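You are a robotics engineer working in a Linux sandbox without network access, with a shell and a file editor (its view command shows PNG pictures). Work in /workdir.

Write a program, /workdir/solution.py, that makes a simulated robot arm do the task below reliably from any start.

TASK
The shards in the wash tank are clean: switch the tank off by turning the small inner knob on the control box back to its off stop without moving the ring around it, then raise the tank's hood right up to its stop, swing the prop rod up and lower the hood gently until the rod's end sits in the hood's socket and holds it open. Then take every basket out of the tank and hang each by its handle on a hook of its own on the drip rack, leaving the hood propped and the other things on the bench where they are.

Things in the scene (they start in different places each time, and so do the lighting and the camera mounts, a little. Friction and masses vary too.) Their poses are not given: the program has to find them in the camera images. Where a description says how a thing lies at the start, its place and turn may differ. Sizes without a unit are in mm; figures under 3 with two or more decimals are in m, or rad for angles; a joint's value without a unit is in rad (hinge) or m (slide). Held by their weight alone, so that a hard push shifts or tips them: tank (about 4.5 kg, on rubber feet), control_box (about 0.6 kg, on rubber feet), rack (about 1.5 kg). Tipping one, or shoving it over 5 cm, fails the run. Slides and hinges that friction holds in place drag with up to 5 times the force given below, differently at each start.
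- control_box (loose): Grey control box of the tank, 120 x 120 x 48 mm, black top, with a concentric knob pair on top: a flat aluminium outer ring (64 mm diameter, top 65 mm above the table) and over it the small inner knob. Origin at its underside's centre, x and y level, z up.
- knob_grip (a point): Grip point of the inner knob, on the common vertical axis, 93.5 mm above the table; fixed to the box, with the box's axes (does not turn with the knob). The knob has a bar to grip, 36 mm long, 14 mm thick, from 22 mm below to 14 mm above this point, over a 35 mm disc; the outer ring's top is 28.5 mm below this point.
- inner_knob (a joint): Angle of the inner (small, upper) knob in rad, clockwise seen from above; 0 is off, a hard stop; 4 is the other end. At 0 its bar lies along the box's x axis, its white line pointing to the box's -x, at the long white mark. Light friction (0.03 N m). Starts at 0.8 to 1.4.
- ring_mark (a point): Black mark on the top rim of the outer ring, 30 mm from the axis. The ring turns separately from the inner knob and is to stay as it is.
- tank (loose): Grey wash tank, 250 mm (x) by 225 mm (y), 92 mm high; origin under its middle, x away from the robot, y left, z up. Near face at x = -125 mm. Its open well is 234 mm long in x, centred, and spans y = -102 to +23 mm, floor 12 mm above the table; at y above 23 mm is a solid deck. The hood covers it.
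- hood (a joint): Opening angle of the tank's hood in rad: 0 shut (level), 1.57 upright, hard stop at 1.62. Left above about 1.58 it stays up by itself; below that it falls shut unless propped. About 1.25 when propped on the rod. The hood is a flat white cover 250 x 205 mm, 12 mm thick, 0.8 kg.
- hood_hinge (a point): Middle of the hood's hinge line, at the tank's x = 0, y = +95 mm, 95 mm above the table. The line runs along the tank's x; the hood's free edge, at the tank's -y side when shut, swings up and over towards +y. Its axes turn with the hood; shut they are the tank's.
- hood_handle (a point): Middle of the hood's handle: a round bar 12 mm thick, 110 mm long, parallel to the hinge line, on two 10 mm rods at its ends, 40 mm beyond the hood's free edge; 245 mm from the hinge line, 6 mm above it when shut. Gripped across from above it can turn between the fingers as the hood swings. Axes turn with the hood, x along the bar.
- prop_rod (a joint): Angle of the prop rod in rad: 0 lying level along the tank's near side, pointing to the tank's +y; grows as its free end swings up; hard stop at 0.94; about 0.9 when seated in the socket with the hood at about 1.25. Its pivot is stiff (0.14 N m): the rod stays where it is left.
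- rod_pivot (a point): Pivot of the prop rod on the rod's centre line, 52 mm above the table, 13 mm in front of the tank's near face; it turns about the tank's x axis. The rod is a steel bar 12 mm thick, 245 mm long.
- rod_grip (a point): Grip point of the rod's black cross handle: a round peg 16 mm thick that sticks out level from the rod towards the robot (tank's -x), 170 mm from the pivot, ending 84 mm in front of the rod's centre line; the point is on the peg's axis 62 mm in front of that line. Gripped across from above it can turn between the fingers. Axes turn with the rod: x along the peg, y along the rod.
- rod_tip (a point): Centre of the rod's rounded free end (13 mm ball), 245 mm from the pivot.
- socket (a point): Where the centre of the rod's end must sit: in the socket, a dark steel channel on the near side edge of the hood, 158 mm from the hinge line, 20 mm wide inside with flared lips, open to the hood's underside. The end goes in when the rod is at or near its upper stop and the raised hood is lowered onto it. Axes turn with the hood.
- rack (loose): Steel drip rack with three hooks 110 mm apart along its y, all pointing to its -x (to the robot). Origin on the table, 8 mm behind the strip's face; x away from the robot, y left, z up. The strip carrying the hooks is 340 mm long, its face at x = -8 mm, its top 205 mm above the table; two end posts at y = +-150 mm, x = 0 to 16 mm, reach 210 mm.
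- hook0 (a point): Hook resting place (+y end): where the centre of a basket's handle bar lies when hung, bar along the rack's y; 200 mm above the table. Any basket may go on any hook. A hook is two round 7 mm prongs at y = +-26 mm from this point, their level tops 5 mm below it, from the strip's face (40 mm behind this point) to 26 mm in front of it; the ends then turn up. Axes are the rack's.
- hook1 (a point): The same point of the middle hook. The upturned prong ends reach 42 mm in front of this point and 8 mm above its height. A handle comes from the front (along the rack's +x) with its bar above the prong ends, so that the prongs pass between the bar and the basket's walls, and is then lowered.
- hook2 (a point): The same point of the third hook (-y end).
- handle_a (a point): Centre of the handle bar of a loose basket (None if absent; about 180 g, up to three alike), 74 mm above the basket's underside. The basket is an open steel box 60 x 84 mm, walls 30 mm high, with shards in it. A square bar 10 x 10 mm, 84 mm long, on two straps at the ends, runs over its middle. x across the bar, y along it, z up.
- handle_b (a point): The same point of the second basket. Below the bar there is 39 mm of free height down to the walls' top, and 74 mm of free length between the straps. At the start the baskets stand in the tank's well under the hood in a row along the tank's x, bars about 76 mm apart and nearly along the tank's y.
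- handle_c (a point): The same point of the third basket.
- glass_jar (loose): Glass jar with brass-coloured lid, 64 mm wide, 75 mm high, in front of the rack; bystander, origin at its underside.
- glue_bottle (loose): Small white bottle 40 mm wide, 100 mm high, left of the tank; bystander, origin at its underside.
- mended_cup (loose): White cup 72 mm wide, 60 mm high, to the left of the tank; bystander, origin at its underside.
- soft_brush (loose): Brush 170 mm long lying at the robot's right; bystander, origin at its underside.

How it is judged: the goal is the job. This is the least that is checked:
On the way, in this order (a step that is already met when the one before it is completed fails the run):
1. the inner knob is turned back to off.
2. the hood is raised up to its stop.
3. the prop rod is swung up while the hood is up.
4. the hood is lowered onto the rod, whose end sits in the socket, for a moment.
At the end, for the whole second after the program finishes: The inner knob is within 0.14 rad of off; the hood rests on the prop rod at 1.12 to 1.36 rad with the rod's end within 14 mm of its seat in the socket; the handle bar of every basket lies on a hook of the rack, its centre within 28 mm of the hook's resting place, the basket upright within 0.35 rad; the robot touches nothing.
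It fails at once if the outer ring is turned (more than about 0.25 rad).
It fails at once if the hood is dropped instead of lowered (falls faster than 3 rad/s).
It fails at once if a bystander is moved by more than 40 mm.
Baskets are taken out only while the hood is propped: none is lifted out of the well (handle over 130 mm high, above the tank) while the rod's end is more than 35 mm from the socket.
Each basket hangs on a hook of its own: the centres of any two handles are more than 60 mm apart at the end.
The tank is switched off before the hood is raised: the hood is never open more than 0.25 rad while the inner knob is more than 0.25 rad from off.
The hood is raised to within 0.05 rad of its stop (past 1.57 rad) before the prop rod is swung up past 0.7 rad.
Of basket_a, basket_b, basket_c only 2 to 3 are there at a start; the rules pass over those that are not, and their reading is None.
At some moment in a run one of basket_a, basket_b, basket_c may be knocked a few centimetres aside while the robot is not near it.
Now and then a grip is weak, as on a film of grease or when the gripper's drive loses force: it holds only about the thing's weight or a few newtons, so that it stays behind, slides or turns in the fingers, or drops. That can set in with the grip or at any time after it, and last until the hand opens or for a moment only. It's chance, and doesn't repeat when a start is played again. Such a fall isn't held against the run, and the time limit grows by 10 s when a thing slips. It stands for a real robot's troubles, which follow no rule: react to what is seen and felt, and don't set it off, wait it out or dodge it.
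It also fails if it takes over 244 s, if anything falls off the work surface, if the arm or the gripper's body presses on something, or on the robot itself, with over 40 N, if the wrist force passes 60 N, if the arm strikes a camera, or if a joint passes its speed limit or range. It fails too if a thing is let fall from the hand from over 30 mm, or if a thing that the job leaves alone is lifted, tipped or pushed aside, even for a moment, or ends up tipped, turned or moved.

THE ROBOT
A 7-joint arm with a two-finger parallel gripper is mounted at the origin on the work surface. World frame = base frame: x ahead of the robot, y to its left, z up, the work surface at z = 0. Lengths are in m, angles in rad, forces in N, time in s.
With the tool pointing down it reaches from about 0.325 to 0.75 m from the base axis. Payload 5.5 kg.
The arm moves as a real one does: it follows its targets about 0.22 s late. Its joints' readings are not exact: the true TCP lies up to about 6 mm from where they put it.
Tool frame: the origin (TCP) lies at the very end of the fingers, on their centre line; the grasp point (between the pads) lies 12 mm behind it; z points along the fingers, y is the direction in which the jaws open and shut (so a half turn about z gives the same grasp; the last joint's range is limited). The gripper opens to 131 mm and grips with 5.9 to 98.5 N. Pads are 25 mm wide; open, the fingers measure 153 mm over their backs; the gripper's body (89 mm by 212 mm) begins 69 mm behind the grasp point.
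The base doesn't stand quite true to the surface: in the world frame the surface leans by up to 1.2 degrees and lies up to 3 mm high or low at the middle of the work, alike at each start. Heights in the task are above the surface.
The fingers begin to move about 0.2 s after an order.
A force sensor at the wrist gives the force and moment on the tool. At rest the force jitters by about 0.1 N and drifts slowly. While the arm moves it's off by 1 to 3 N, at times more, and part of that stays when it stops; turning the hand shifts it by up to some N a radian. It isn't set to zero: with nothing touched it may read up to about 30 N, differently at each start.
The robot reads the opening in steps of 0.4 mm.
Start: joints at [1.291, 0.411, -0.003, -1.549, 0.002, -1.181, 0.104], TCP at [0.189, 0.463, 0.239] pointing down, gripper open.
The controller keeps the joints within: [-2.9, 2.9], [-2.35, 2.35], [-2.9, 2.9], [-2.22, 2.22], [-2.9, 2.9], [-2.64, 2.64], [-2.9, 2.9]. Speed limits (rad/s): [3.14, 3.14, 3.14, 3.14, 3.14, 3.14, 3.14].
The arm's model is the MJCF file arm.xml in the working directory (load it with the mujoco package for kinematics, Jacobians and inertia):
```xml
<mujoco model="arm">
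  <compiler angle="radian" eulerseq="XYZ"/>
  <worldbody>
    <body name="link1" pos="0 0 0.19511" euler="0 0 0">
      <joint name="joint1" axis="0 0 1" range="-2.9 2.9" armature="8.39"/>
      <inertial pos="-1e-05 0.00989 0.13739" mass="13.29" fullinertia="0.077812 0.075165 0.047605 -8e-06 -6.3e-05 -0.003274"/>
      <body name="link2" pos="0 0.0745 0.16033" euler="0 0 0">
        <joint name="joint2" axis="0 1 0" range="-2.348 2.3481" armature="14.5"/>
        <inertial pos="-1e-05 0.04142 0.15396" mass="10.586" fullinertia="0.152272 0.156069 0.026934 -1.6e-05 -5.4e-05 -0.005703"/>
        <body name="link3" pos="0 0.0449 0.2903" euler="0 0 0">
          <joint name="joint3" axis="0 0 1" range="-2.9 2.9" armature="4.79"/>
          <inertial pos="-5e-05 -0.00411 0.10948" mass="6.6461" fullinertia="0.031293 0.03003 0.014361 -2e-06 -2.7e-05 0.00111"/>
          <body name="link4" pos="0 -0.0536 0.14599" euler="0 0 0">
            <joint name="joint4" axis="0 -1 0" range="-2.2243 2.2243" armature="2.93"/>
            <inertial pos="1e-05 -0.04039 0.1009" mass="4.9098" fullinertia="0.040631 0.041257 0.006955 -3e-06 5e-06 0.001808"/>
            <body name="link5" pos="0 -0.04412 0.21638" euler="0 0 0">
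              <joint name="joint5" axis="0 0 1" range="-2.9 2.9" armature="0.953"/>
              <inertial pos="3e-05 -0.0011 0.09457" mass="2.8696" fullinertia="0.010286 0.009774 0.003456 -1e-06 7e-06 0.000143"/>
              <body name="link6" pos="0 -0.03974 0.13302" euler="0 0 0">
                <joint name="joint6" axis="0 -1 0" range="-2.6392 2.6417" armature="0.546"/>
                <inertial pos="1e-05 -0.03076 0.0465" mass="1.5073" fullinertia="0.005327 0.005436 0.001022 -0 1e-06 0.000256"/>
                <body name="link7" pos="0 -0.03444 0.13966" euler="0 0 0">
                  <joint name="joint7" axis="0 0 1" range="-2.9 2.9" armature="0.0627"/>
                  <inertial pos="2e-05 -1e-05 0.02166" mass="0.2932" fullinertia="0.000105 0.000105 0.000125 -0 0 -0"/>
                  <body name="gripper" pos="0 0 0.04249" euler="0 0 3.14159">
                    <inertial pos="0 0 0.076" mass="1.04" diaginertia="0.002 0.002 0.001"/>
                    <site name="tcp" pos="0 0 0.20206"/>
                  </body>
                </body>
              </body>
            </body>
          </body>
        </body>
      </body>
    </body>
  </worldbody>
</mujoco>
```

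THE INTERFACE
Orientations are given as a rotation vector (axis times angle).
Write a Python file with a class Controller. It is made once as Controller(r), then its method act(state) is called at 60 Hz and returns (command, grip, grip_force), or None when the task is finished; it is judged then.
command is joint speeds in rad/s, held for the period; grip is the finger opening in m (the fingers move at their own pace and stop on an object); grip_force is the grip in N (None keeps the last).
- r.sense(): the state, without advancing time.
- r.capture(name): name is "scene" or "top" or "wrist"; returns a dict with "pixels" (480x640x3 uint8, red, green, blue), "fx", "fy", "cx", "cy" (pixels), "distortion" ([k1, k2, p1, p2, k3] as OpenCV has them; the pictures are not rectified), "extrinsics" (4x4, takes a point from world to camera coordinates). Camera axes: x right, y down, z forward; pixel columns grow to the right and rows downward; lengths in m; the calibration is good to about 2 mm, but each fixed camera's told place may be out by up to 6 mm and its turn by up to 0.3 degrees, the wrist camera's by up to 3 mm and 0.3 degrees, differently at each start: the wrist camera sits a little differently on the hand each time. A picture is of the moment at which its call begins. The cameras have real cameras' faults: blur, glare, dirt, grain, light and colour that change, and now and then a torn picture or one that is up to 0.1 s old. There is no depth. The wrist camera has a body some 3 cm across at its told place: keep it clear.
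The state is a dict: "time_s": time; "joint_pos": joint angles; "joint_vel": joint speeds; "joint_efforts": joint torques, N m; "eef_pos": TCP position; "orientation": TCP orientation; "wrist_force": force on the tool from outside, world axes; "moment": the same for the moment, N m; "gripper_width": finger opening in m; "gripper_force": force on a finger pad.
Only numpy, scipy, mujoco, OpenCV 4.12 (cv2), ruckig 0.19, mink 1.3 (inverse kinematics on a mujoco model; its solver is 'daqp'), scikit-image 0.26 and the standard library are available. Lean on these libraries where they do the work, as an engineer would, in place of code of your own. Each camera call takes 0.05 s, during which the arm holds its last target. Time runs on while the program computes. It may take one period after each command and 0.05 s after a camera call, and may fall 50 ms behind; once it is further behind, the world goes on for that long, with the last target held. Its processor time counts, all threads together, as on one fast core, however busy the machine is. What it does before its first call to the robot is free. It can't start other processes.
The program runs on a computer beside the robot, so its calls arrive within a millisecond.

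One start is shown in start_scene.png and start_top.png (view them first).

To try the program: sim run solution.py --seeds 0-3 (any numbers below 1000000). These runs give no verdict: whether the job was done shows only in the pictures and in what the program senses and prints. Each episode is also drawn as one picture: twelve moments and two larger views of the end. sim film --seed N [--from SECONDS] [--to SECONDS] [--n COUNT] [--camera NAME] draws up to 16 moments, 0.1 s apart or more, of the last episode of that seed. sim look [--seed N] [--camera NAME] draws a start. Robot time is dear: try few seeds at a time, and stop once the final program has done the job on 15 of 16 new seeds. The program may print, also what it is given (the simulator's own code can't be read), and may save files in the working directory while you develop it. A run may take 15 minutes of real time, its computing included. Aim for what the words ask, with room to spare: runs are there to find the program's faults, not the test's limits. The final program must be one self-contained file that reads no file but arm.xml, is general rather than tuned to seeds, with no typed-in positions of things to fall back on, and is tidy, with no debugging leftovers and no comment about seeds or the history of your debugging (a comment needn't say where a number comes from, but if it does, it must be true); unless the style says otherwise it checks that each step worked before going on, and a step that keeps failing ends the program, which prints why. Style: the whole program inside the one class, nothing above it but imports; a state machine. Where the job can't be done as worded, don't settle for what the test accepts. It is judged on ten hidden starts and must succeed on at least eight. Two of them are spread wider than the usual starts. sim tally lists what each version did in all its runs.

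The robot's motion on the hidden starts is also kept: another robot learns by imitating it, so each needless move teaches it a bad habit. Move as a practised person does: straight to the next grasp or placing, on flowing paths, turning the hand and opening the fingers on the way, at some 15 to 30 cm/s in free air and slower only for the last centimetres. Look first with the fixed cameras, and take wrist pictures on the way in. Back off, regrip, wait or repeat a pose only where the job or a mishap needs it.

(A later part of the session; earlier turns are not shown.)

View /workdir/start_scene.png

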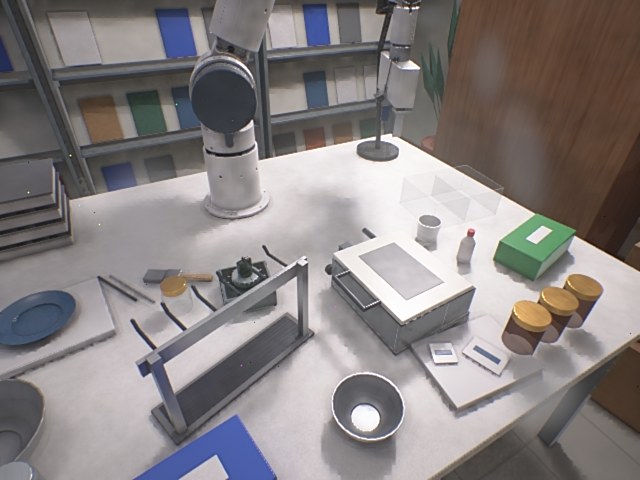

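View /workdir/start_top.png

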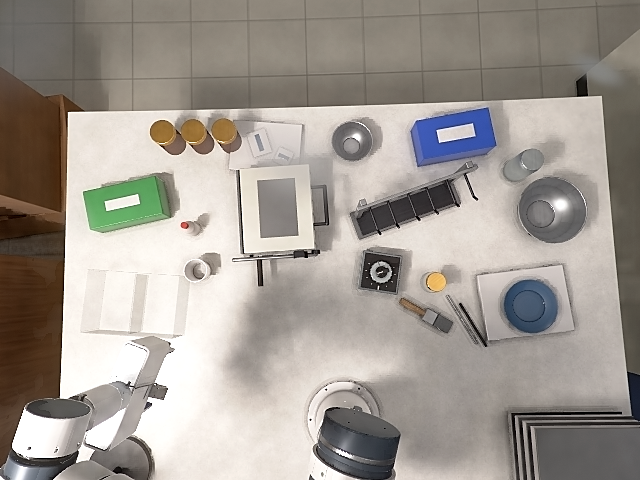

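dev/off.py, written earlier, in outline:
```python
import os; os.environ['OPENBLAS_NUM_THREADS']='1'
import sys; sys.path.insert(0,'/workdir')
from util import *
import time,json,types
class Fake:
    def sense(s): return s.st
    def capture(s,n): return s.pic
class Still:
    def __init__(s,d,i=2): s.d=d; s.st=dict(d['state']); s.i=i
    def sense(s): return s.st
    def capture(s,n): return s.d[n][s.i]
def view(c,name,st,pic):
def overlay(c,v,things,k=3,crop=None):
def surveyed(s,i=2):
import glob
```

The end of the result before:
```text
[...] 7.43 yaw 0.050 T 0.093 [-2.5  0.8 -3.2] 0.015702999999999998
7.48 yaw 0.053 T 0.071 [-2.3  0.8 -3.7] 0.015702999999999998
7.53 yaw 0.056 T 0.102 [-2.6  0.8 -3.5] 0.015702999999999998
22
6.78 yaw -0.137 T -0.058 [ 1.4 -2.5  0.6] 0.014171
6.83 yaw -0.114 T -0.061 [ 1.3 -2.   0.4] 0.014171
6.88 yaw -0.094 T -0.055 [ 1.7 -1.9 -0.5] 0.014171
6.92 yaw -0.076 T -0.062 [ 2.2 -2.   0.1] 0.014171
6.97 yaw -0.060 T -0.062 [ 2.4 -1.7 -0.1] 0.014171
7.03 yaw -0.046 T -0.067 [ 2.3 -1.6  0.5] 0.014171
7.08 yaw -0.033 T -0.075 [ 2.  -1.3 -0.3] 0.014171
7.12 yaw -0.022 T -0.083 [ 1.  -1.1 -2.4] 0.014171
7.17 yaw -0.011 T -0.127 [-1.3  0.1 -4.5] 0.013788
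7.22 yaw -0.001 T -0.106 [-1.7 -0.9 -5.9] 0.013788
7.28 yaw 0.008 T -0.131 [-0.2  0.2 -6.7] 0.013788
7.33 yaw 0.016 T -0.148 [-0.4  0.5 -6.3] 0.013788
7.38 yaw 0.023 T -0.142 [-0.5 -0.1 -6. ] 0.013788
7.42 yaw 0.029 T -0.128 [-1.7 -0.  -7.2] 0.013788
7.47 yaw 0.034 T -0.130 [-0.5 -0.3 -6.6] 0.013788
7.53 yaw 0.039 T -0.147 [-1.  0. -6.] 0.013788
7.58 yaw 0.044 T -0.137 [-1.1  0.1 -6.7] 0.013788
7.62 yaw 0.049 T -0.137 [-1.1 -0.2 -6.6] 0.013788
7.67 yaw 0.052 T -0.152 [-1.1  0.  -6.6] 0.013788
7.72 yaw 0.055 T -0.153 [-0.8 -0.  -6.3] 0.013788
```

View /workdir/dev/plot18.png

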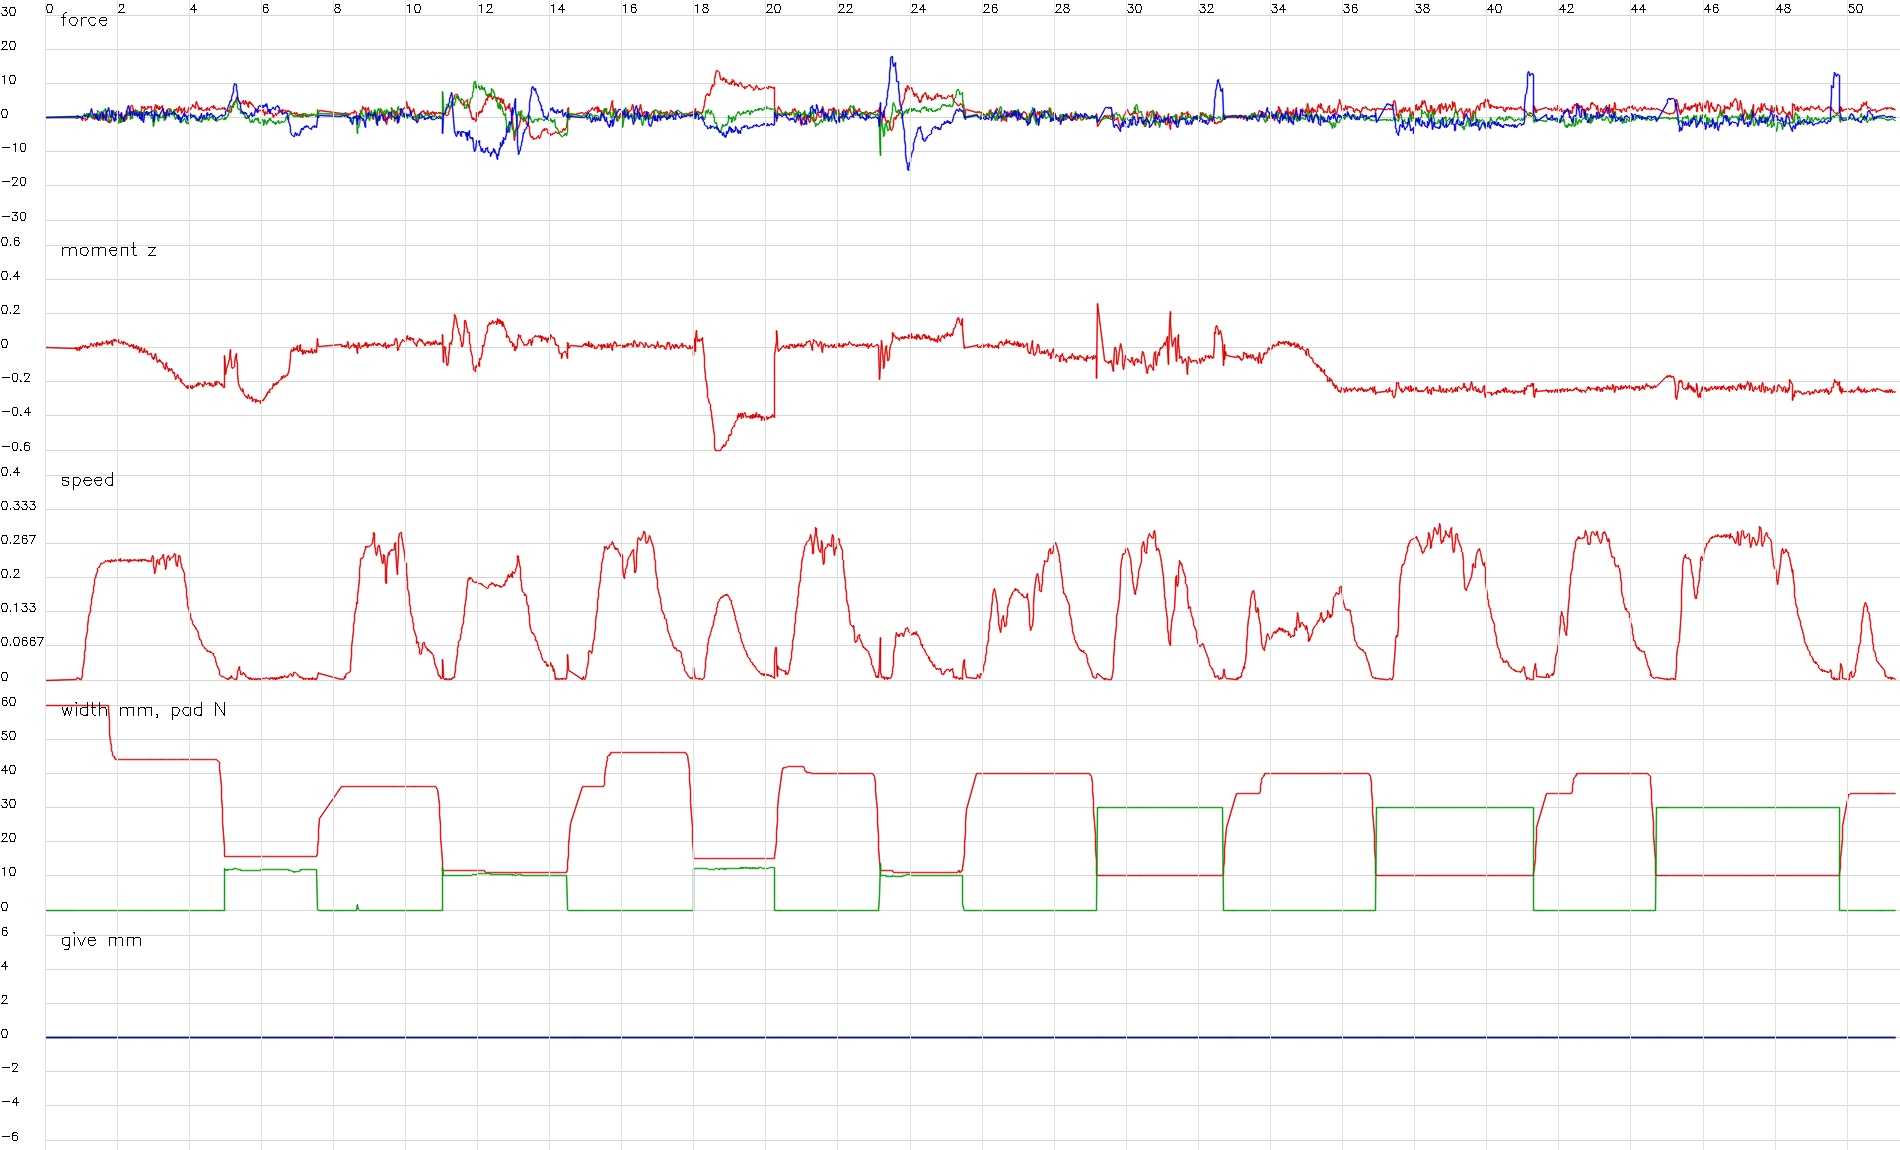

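```bash
cd /workdir/dev && cat > t18.py <<'E'
from off import *
for s in eval(sys.argv[1]):
    A,P=readrun(s); c=Controller(Fake()); x=[p for p in P if p[6]=='switch off'][-1][4]; c.steady=x; c.frame='box'; c.loaded=False; c.state=A[0][1]
    B=[a for a in A if a[4] in('switch off',)]; i=[k for k,a in enumerate(B) if a[1]['gripper_force']>3][0]; B=B[i-24:]; print(s)
    for a in B[::8]:
        b=a[1]; f=b['wrist_force']-B[0][1]['wrist_force']; p=c.pose_at(b['joint_pos']); t=c.pose_at(a[3])
        print('%.2f yaw %.3f'%(b['time_s'],p[3]),(1e3*(p[:3]-[0,0,.0935])).round(1),(1e3*(t[:3]-[0,0,.0935])).round(1),f.round(1),'%.1f'%(1e3*b['gripper_width']),(1e3*(a[3]-b['joint_pos'])).round(1))
E
python t18.py "[2,'old2',3]"; cat > t19.py <<'E'
from off import *
ims=[]
for s in eval(sys.argv[1]):
    A,P=readrun(s); c=Controller(Fake()); x=[p for p in P if p[6]=='switch off'][-1][4]
    tops=[p for p in P if p[1]=='top']; row=[]
    for q in (tops[0],tops[2],tops[4]):
        c.x=x.copy(); v=view(c,q[1],q[2],q[3]); c.pose_model(c.x,v.state)
        g=np.arange(-.07,.07,.0007); im=c.sample(v,v.pixels,c.plane('box',g,g,.048)); cv2.rectangle(im,(14,14),(186,186),(0,255,0))
        g=np.arange(-.035,.035,.00035); k=c.sample(v,v.pixels,c.plane('box',g,g,.1075)); k=(255*(k/255.)**.6).astype(np.uint8); cv2.line(k,(100,0),(100,30),(0,255,0)); cv2.line(k,(100,170),(100,200),(0,255,0)); row+=[im,k]
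    ims+=row
save('dev/o.png',tile(ims,6))
E
python t19.py "[2,3,18,22,'old2','old3']"
```

View /workdir/dev/o.png

```text
2
4.28 yaw -1.069 [ 0.4  0.1 12.4] [-0.   0.   0.9] [0. 0. 0.] 44.0 [-0.9 19.6  0.  -9.8  0.4 28.9  0.2]
4.42 yaw -1.070 [ 0.1 -0.2  5.5] [-0.  0.  0.] [-1.2 -0.9 -0.5] 44.0 [-0.2  9.3  0.2 -4.8  0.4 14.3  0.2]
4.60 yaw -1.070 [-0.3 -0.4  0.8] [-0.  0.  0.] [-0.6 -0.4 -0.1] 41.4 [ 0.3  1.1  0.3 -1.   0.4  3.1  0.1]
4.73 yaw -1.071 [ 0.1 -0.4  0.3] [-0.  0.  0.] [0.2 1.9 3.9] 14.9 [ 0.3  0.4  0.4 -0.4 -0.   0.5 -0.1]
4.87 yaw -1.070 [ 0.2 -0.4  0.3] [-0.  0.  0.] [-0.7  0.5  2.7] 14.2 [ -0.2   0.1   0.9  -0.8   0.1   0.5 -37.4]
5.00 yaw -1.050 [ 0.2 -0.4  0.3] [-0.   0.   0.1] [-1.2  0.7  3.8] 14.2 [  -0.6   -0.3    1.5   -0.8   -0.4    0.1 -124.4]
5.13 yaw -0.985 [ 0.1 -0.5  0.3] [-0.   0.   0.6] [-1.7  1.4  6.6] 14.2 [  -0.2   -1.     1.4   -0.2   -0.5   -1.1 -191.6]
5.27 yaw -0.877 [-0.  -0.6  0.3] [-0.   0.   1.2] [-1.7  2.6  8. ] 14.2 [  -0.1   -2.1    1.3    0.3   -0.1   -2.5 -217.2]
5.40 yaw -0.752 [-0.2 -0.8  0.3] [-0.   0.   1.9] [-3.2  3.   8. ] 14.2 [   0.    -3.4    1.5    1.     0.1   -4.2 -225.2]
5.53 yaw -0.621 [-0.3 -0.9  0.3] [-0.   0.   2.7] [-4.2  1.   8.5] 14.2 [   0.1   -4.8    1.6    1.8    0.3   -6.1 -227.7]
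5.67 yaw -0.488 [-0.5 -1.1  0.3] [-0.   0.   3.4] [-0.5 -1.   4.2] 14.2 [   0.3   -6.     1.6    2.2    0.8   -7.1 -225.8]
5.80 yaw -0.356 [-0.6 -1.3  0.3] [-0.   0.   3.7] [ 1.5 -1.7  2.5] 14.2 [   0.6   -6.5    1.3    2.4    1.7   -7.3 -192.9]
5.93 yaw -0.242 [-0.7 -1.5  0.3] [-0.   0.   3.7] [ 1.8 -4.5 -0.1] 14.2 [   0.9   -6.5    1.1    2.4    2.1   -7.  -143.9]
6.07 yaw -0.155 [-1.  -1.5  0.3] [-0.   0.   3.7] [ 1.5 -2.7  1.7] 13.8 [   1.1   -6.5    1.     2.5    2.1   -6.4 -102.2]
6.20 yaw -0.094 [-1.1 -1.4  0.3] [-0.   0.   3.7] [ 2.8 -2.7  0.3] 13.8 [  1.1  -6.4   0.8   2.6   2.3  -6.2 -70.8]
6.33 yaw -0.051 [-1.1 -1.5  0.3] [-0.   0.   3.7] [ 2.9 -2.7  0.2] 13.8 [  1.2  -6.4   0.8   2.5   2.2  -5.9 -52.2]
6.47 yaw -0.019 [-2.6 -1.   0.4] [-0.   0.   3.7] [ 1.2 -0.4 -4.1] 13.8 [  1.   -5.9   0.5   3.1   1.7  -2.5 -43.9]
6.60 yaw 0.007 [-3.2 -1.   1.3] [-0.   0.   3.2] [-0.9 -1.7 -6.6] 13.8 [  1.   -2.8   0.4   3.2   1.6   1.1 -32.8]
6.73 yaw 0.027 [-2.5 -1.   2.1] [-0.   0.   2.6] [ 0.3 -0.9 -6.7] 13.8 [  1.   -0.2   0.4   2.3   1.6   2.7 -24.2]
6.87 yaw 0.042 [-1.7 -1.   2.4] [-0.   0.   2.2] [ 0.4 -1.  -5.9] 13.8 [  1.    0.6   0.3   0.7   1.6   3.7 -17.6]
7.00 yaw 0.053 [-1.6 -1.   2.4] [-0.   0.   2.2] [ 0.2 -0.8 -6.3] 13.8 [ 1.   0.7  0.3  0.6  1.6  3.7 -6.5]
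old2
4.27 yaw -1.068 [ 0.7  1.  12.3] [-0.   0.   0.9] [0. 0. 0.] 44.0 [-1.  19.6 -1.4 -9.8  0.2 29.   0.2]
4.40 yaw -1.069 [0.2 0.2 5.4] [-0.  0.  0.] [-1.2 -0.3 -0.5] 44.0 [-0.2  9.3 -0.5 -4.7  0.3 14.2  0.2]
4.58 yaw -1.070 [-0.2 -0.3  0.8] [-0.  0.  0.] [-0.8 -0.   0.3] 41.4 [ 0.3  1.1  0.1 -1.   0.5  3.   0.1]
4.72 yaw -1.071 [ 0.1 -0.3  0.3] [-0.  0.  0.] [-0.3  1.5  3.9] 14.9 [ 0.3  0.4  0.3 -0.4  0.1  0.6 -0. ]
4.85 yaw -1.070 [ 0.2 -0.4  0.3] [-0.  0.  0.] [-0.5  0.4  2.8] 14.2 [ -0.2   0.1   0.9  -0.7   0.    0.5 -37.3]
4.98 yaw -1.050 [ 0.2 -0.4  0.3] [-0.  0.  0.] [-1.   0.2  4. ] 14.2 [  -0.6   -0.1    1.5   -0.9   -0.4    0.4 -126.1]
5.12 yaw -0.983 [ 0.1 -0.5  0.3] [-0.  0.  0.] [-1.3  1.5  6.7] 14.2 [  -0.3   -0.1    1.5   -0.8   -0.7    0.3 -214.3]
5.25 yaw -0.863 [-0.  -0.6  0.3] [-0.  0.  0.] [-1.1  3.3  8.9] 14.2 [  -0.2    0.     1.5   -0.6   -0.4    0.4 -251.5]
5.38 yaw -0.719 [-0.2 -0.8  0.3] [-0.  0.  0.] [-2.4  3.2  8.3] 14.2 [  -0.1    0.1    1.6   -0.4   -0.1    0.5 -263.6]
5.52 yaw -0.565 [-0.3 -1.   0.2] [-0.  0.  0.] [-3.9  1.4 10.2] 14.2 [   0.2    0.1    1.5   -0.2    0.3    0.6 -261.2]
5.65 yaw -0.413 [-0.4 -1.1  0.2] [-0.  0.  0.] [-2.8  1.2  8.9] 14.2 [   0.6    0.2    1.2    0.1    0.9    0.7 -217.5]
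5.78 yaw -0.284 [-0.5 -1.3  0.2] [-0.  0.  0.] [-2.5 -0.4  9.8] 14.2 [   0.9    0.3    1.1    0.2    1.4    0.7 -160.1]
5.92 yaw -0.187 [-0.5 -1.5  0.3] [-0.  0.  0.] [-2.6 -2.2  9. ] 14.2 [   1.2    0.4    1.     0.3    1.6    0.7 -112.1]
6.05 yaw -0.120 [-0.5 -1.5  0.3] [-0.  0.  0.] [-3.  -1.7  9.3] 14.2 [  1.3   0.4   1.    0.4   1.8   0.6 -77.2]
6.18 yaw -0.073 [-0.5 -1.6  0.3] [-0.  0.  0.] [-2.2 -1.9  8.3] 14.2 [  1.4   0.4   1.    0.4   1.9   0.6 -56.5]
6.32 yaw -0.040 [-0.5 -1.7  0.2] [-0.  0.  0.] [-1.9 -3.   8.1] 14.2 [  1.4   0.3   1.    0.4   2.    0.6 -46.6]
6.45 yaw -0.013 [-0.5 -1.7  0.3] [-0.  0.  0.] [-1.5 -3.1  8.4] 14.2 [  1.4   0.4   1.    0.4   2.    0.5 -43.1]
6.58 yaw 0.011 [-0.5 -1.7  0.3] [-0.  0.  0.] [-1.5 -3.6  7.4] 14.2 [  1.5   0.4   1.    0.5   2.1   0.5 -31.2]
6.72 yaw 0.026 [-0.5 -1.8  0.3] [-0.5 -1.7  0.3] [-1.1 -1.6  6.7] 14.2 [-0.1 -0.   0.3  0.  -0.3 -0.1  8.1]
6.85 yaw 0.024 [-0.6 -1.8  0.3] [-0.5 -1.7  0.3] [-1.1 -0.1  6.9] 14.2 [-0.  -0.1  0.4  0.  -0.6 -0.2  6.4]
3
4.49 yaw -1.288 [ 0.1  2.8 12.3] [-0.1  0.2  0.9] [0. 0. 0.] 44.0 [ -6.9  22.9  -0.7  -9.5 -17.1  30.9  14.8]
4.62 yaw -1.289 [-0.1  1.   5.5] [0. 0. 0.] [-0.5 -0.2 -0.2] 44.0 [-3.3 10.9  0.1 -4.7 -8.6 15.3  7.8]
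4.81 yaw -1.290 [-0.3 -0.1  0.8] [0. 0. 0.] [ 0.1 -0.3 -0.6] 41.4 [-0.2  1.4  0.1 -1.  -1.4  3.3  1.7]
4.94 yaw -1.290 [-0.2 -0.3  0.4] [0. 0. 0.] [-0.2  0.2  2.3] 14.9 [ 0.1  0.5  0.1 -0.5  0.1  1.6  0. ]
5.08 yaw -1.291 [-0.4 -0.3  0.3] [-0.   0.1  0.3] [-2.1  0.4  5.5] 14.2 [ -2.6  -3.8   0.8  -7.3  -0.8  11.5 -38.1]
5.21 yaw -1.271 [-0.3 -0.5  0.1] [-0.1  0.3  1.6] [-5.5  3.4 19.7] 14.2 [ -10.5  -16.3    1.9  -23.4    3.9   34.2 -133.8]
5.34 yaw -1.204 [-0.2 -0.7 -1. ] [-0.4  0.7  4.1] [-2.5  2.5 17.1] 13.8 [ -17.3  -30.4    2.3  -30.9   21.9   43.8 -221.5]
5.47 yaw -1.092 [-1.8 -0.9 -0.6] [-0.6  0.8  4.8] [ 0.3 -0.3 -5.4] 13.8 [ -22.9  -30.3    2.5  -25.2   44.4   45.4 -268.4]
5.61 yaw -0.967 [-3.4 -0.6  0.4] [-0.6  0.6  4.4] [ 0.7 -0.5 -5.9] 13.8 [ -27.8  -23.8    3.   -15.8   65.1   43.4 -300.5]
5.74 yaw -0.837 [-3.7 -0.9  0.8] [-0.7  0.5  4. ] [ 0.1  0.5 -5.6] 13.8 [ -31.5  -18.9    3.7   -4.5   90.7   32.4 -330.8]
5.88 yaw -0.705 [-4.4 -1.3  0.6] [-0.6  0.4  3.6] [-0.3  1.  -6.4] 13.8 [ -34.5  -14.5    4.2    8.   114.4   17.8 -357.3]
6.01 yaw -0.573 [-6.2 -1.5 -0.3] [-0.6  0.3  3.3] [-0.4 -2.  -4.1] 13.8 [ -37.3  -10.1    4.5   22.4  131.6    0.5 -376.9]
6.14 yaw -0.441 [-7.2 -1.6 -0.8] [-0.7  0.2  3.4] [-2.   0.7  5.9] 14.2 [ -37.2   -6.5    3.6   32.8  132.5  -16.5 -368.7]
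6.28 yaw -0.314 [-7.2 -1.6 -0.8] [-0.9  0.1  4.5] [-4.9  3.6  9.9] 13.8 [ -30.4   -6.3    2.5   33.3  106.2  -27.  -297.1]
6.41 yaw -0.208 [-6.4 -1.7 -0.5] [-1.   0.1  4.9] [ 2.7  0.5 -6.1] 13.8 [ -21.6   -6.     1.6   28.    75.8  -27.4 -212.7]
6.54 yaw -0.130 [-6.8 -1.1  0. ] [-0.9  0.1  4.5] [ 0.  -0.1 -6.8] 13.8 [ -15.    -3.4    1.3   22.9   52.4  -20.  -147.1]
6.67 yaw -0.075 [-5.9 -0.9  0.9] [-0.8  0.   4.1] [ 0.7  0.5 -6.2] 13.8 [ -10.4   -1.2    0.9   18.4   37.3  -15.3 -102.3]
6.81 yaw -0.037 [-5.3 -0.8  1.6] [-0.7  0.   3.7] [ 0.8  0.2 -6.2] 13.8 [ -8.2   1.    0.8  16.2  29.6 -12.7 -79.4]
6.94 yaw -0.007 [-4.6 -0.9  2.2] [-0.6 -0.   3.2] [ 0.4  0.2 -6.3] 13.8 [ -6.4   3.1   0.6  14.6  24.6 -10.7 -63.4]
7.08 yaw 0.016 [-4.2 -0.6  1.9] [-0.6 -0.   2.7] [ 0.3 -0.5 -6.3] 13.8 [ -4.2   2.6   0.6  11.2  17.2  -6.9 -43.7]
7.21 yaw 0.032 [-2.3 -0.7  2.2] [-0.5 -0.   2.3] [ 0.9  0.1 -6.3] 13.8 [ -3.5   2.4   0.6   7.1  12.8  -5.  -35. ]
7.34 yaw 0.045 [-1.7 -0.5  2.1] [-0.4 -0.   2. ] [ 0.6 -0.3 -6.1] 13.8 [ -2.2   1.8   0.4   4.5   8.6  -2.9 -23.7]
7.47 yaw 0.054 [-1.2 -0.5  1.8] [-0.4 -0.   2. ] [ 0.8  0.1 -6.4] 13.8 [-0.4  0.3  0.4  1.8  3.6 -1.1 -8.5]
```

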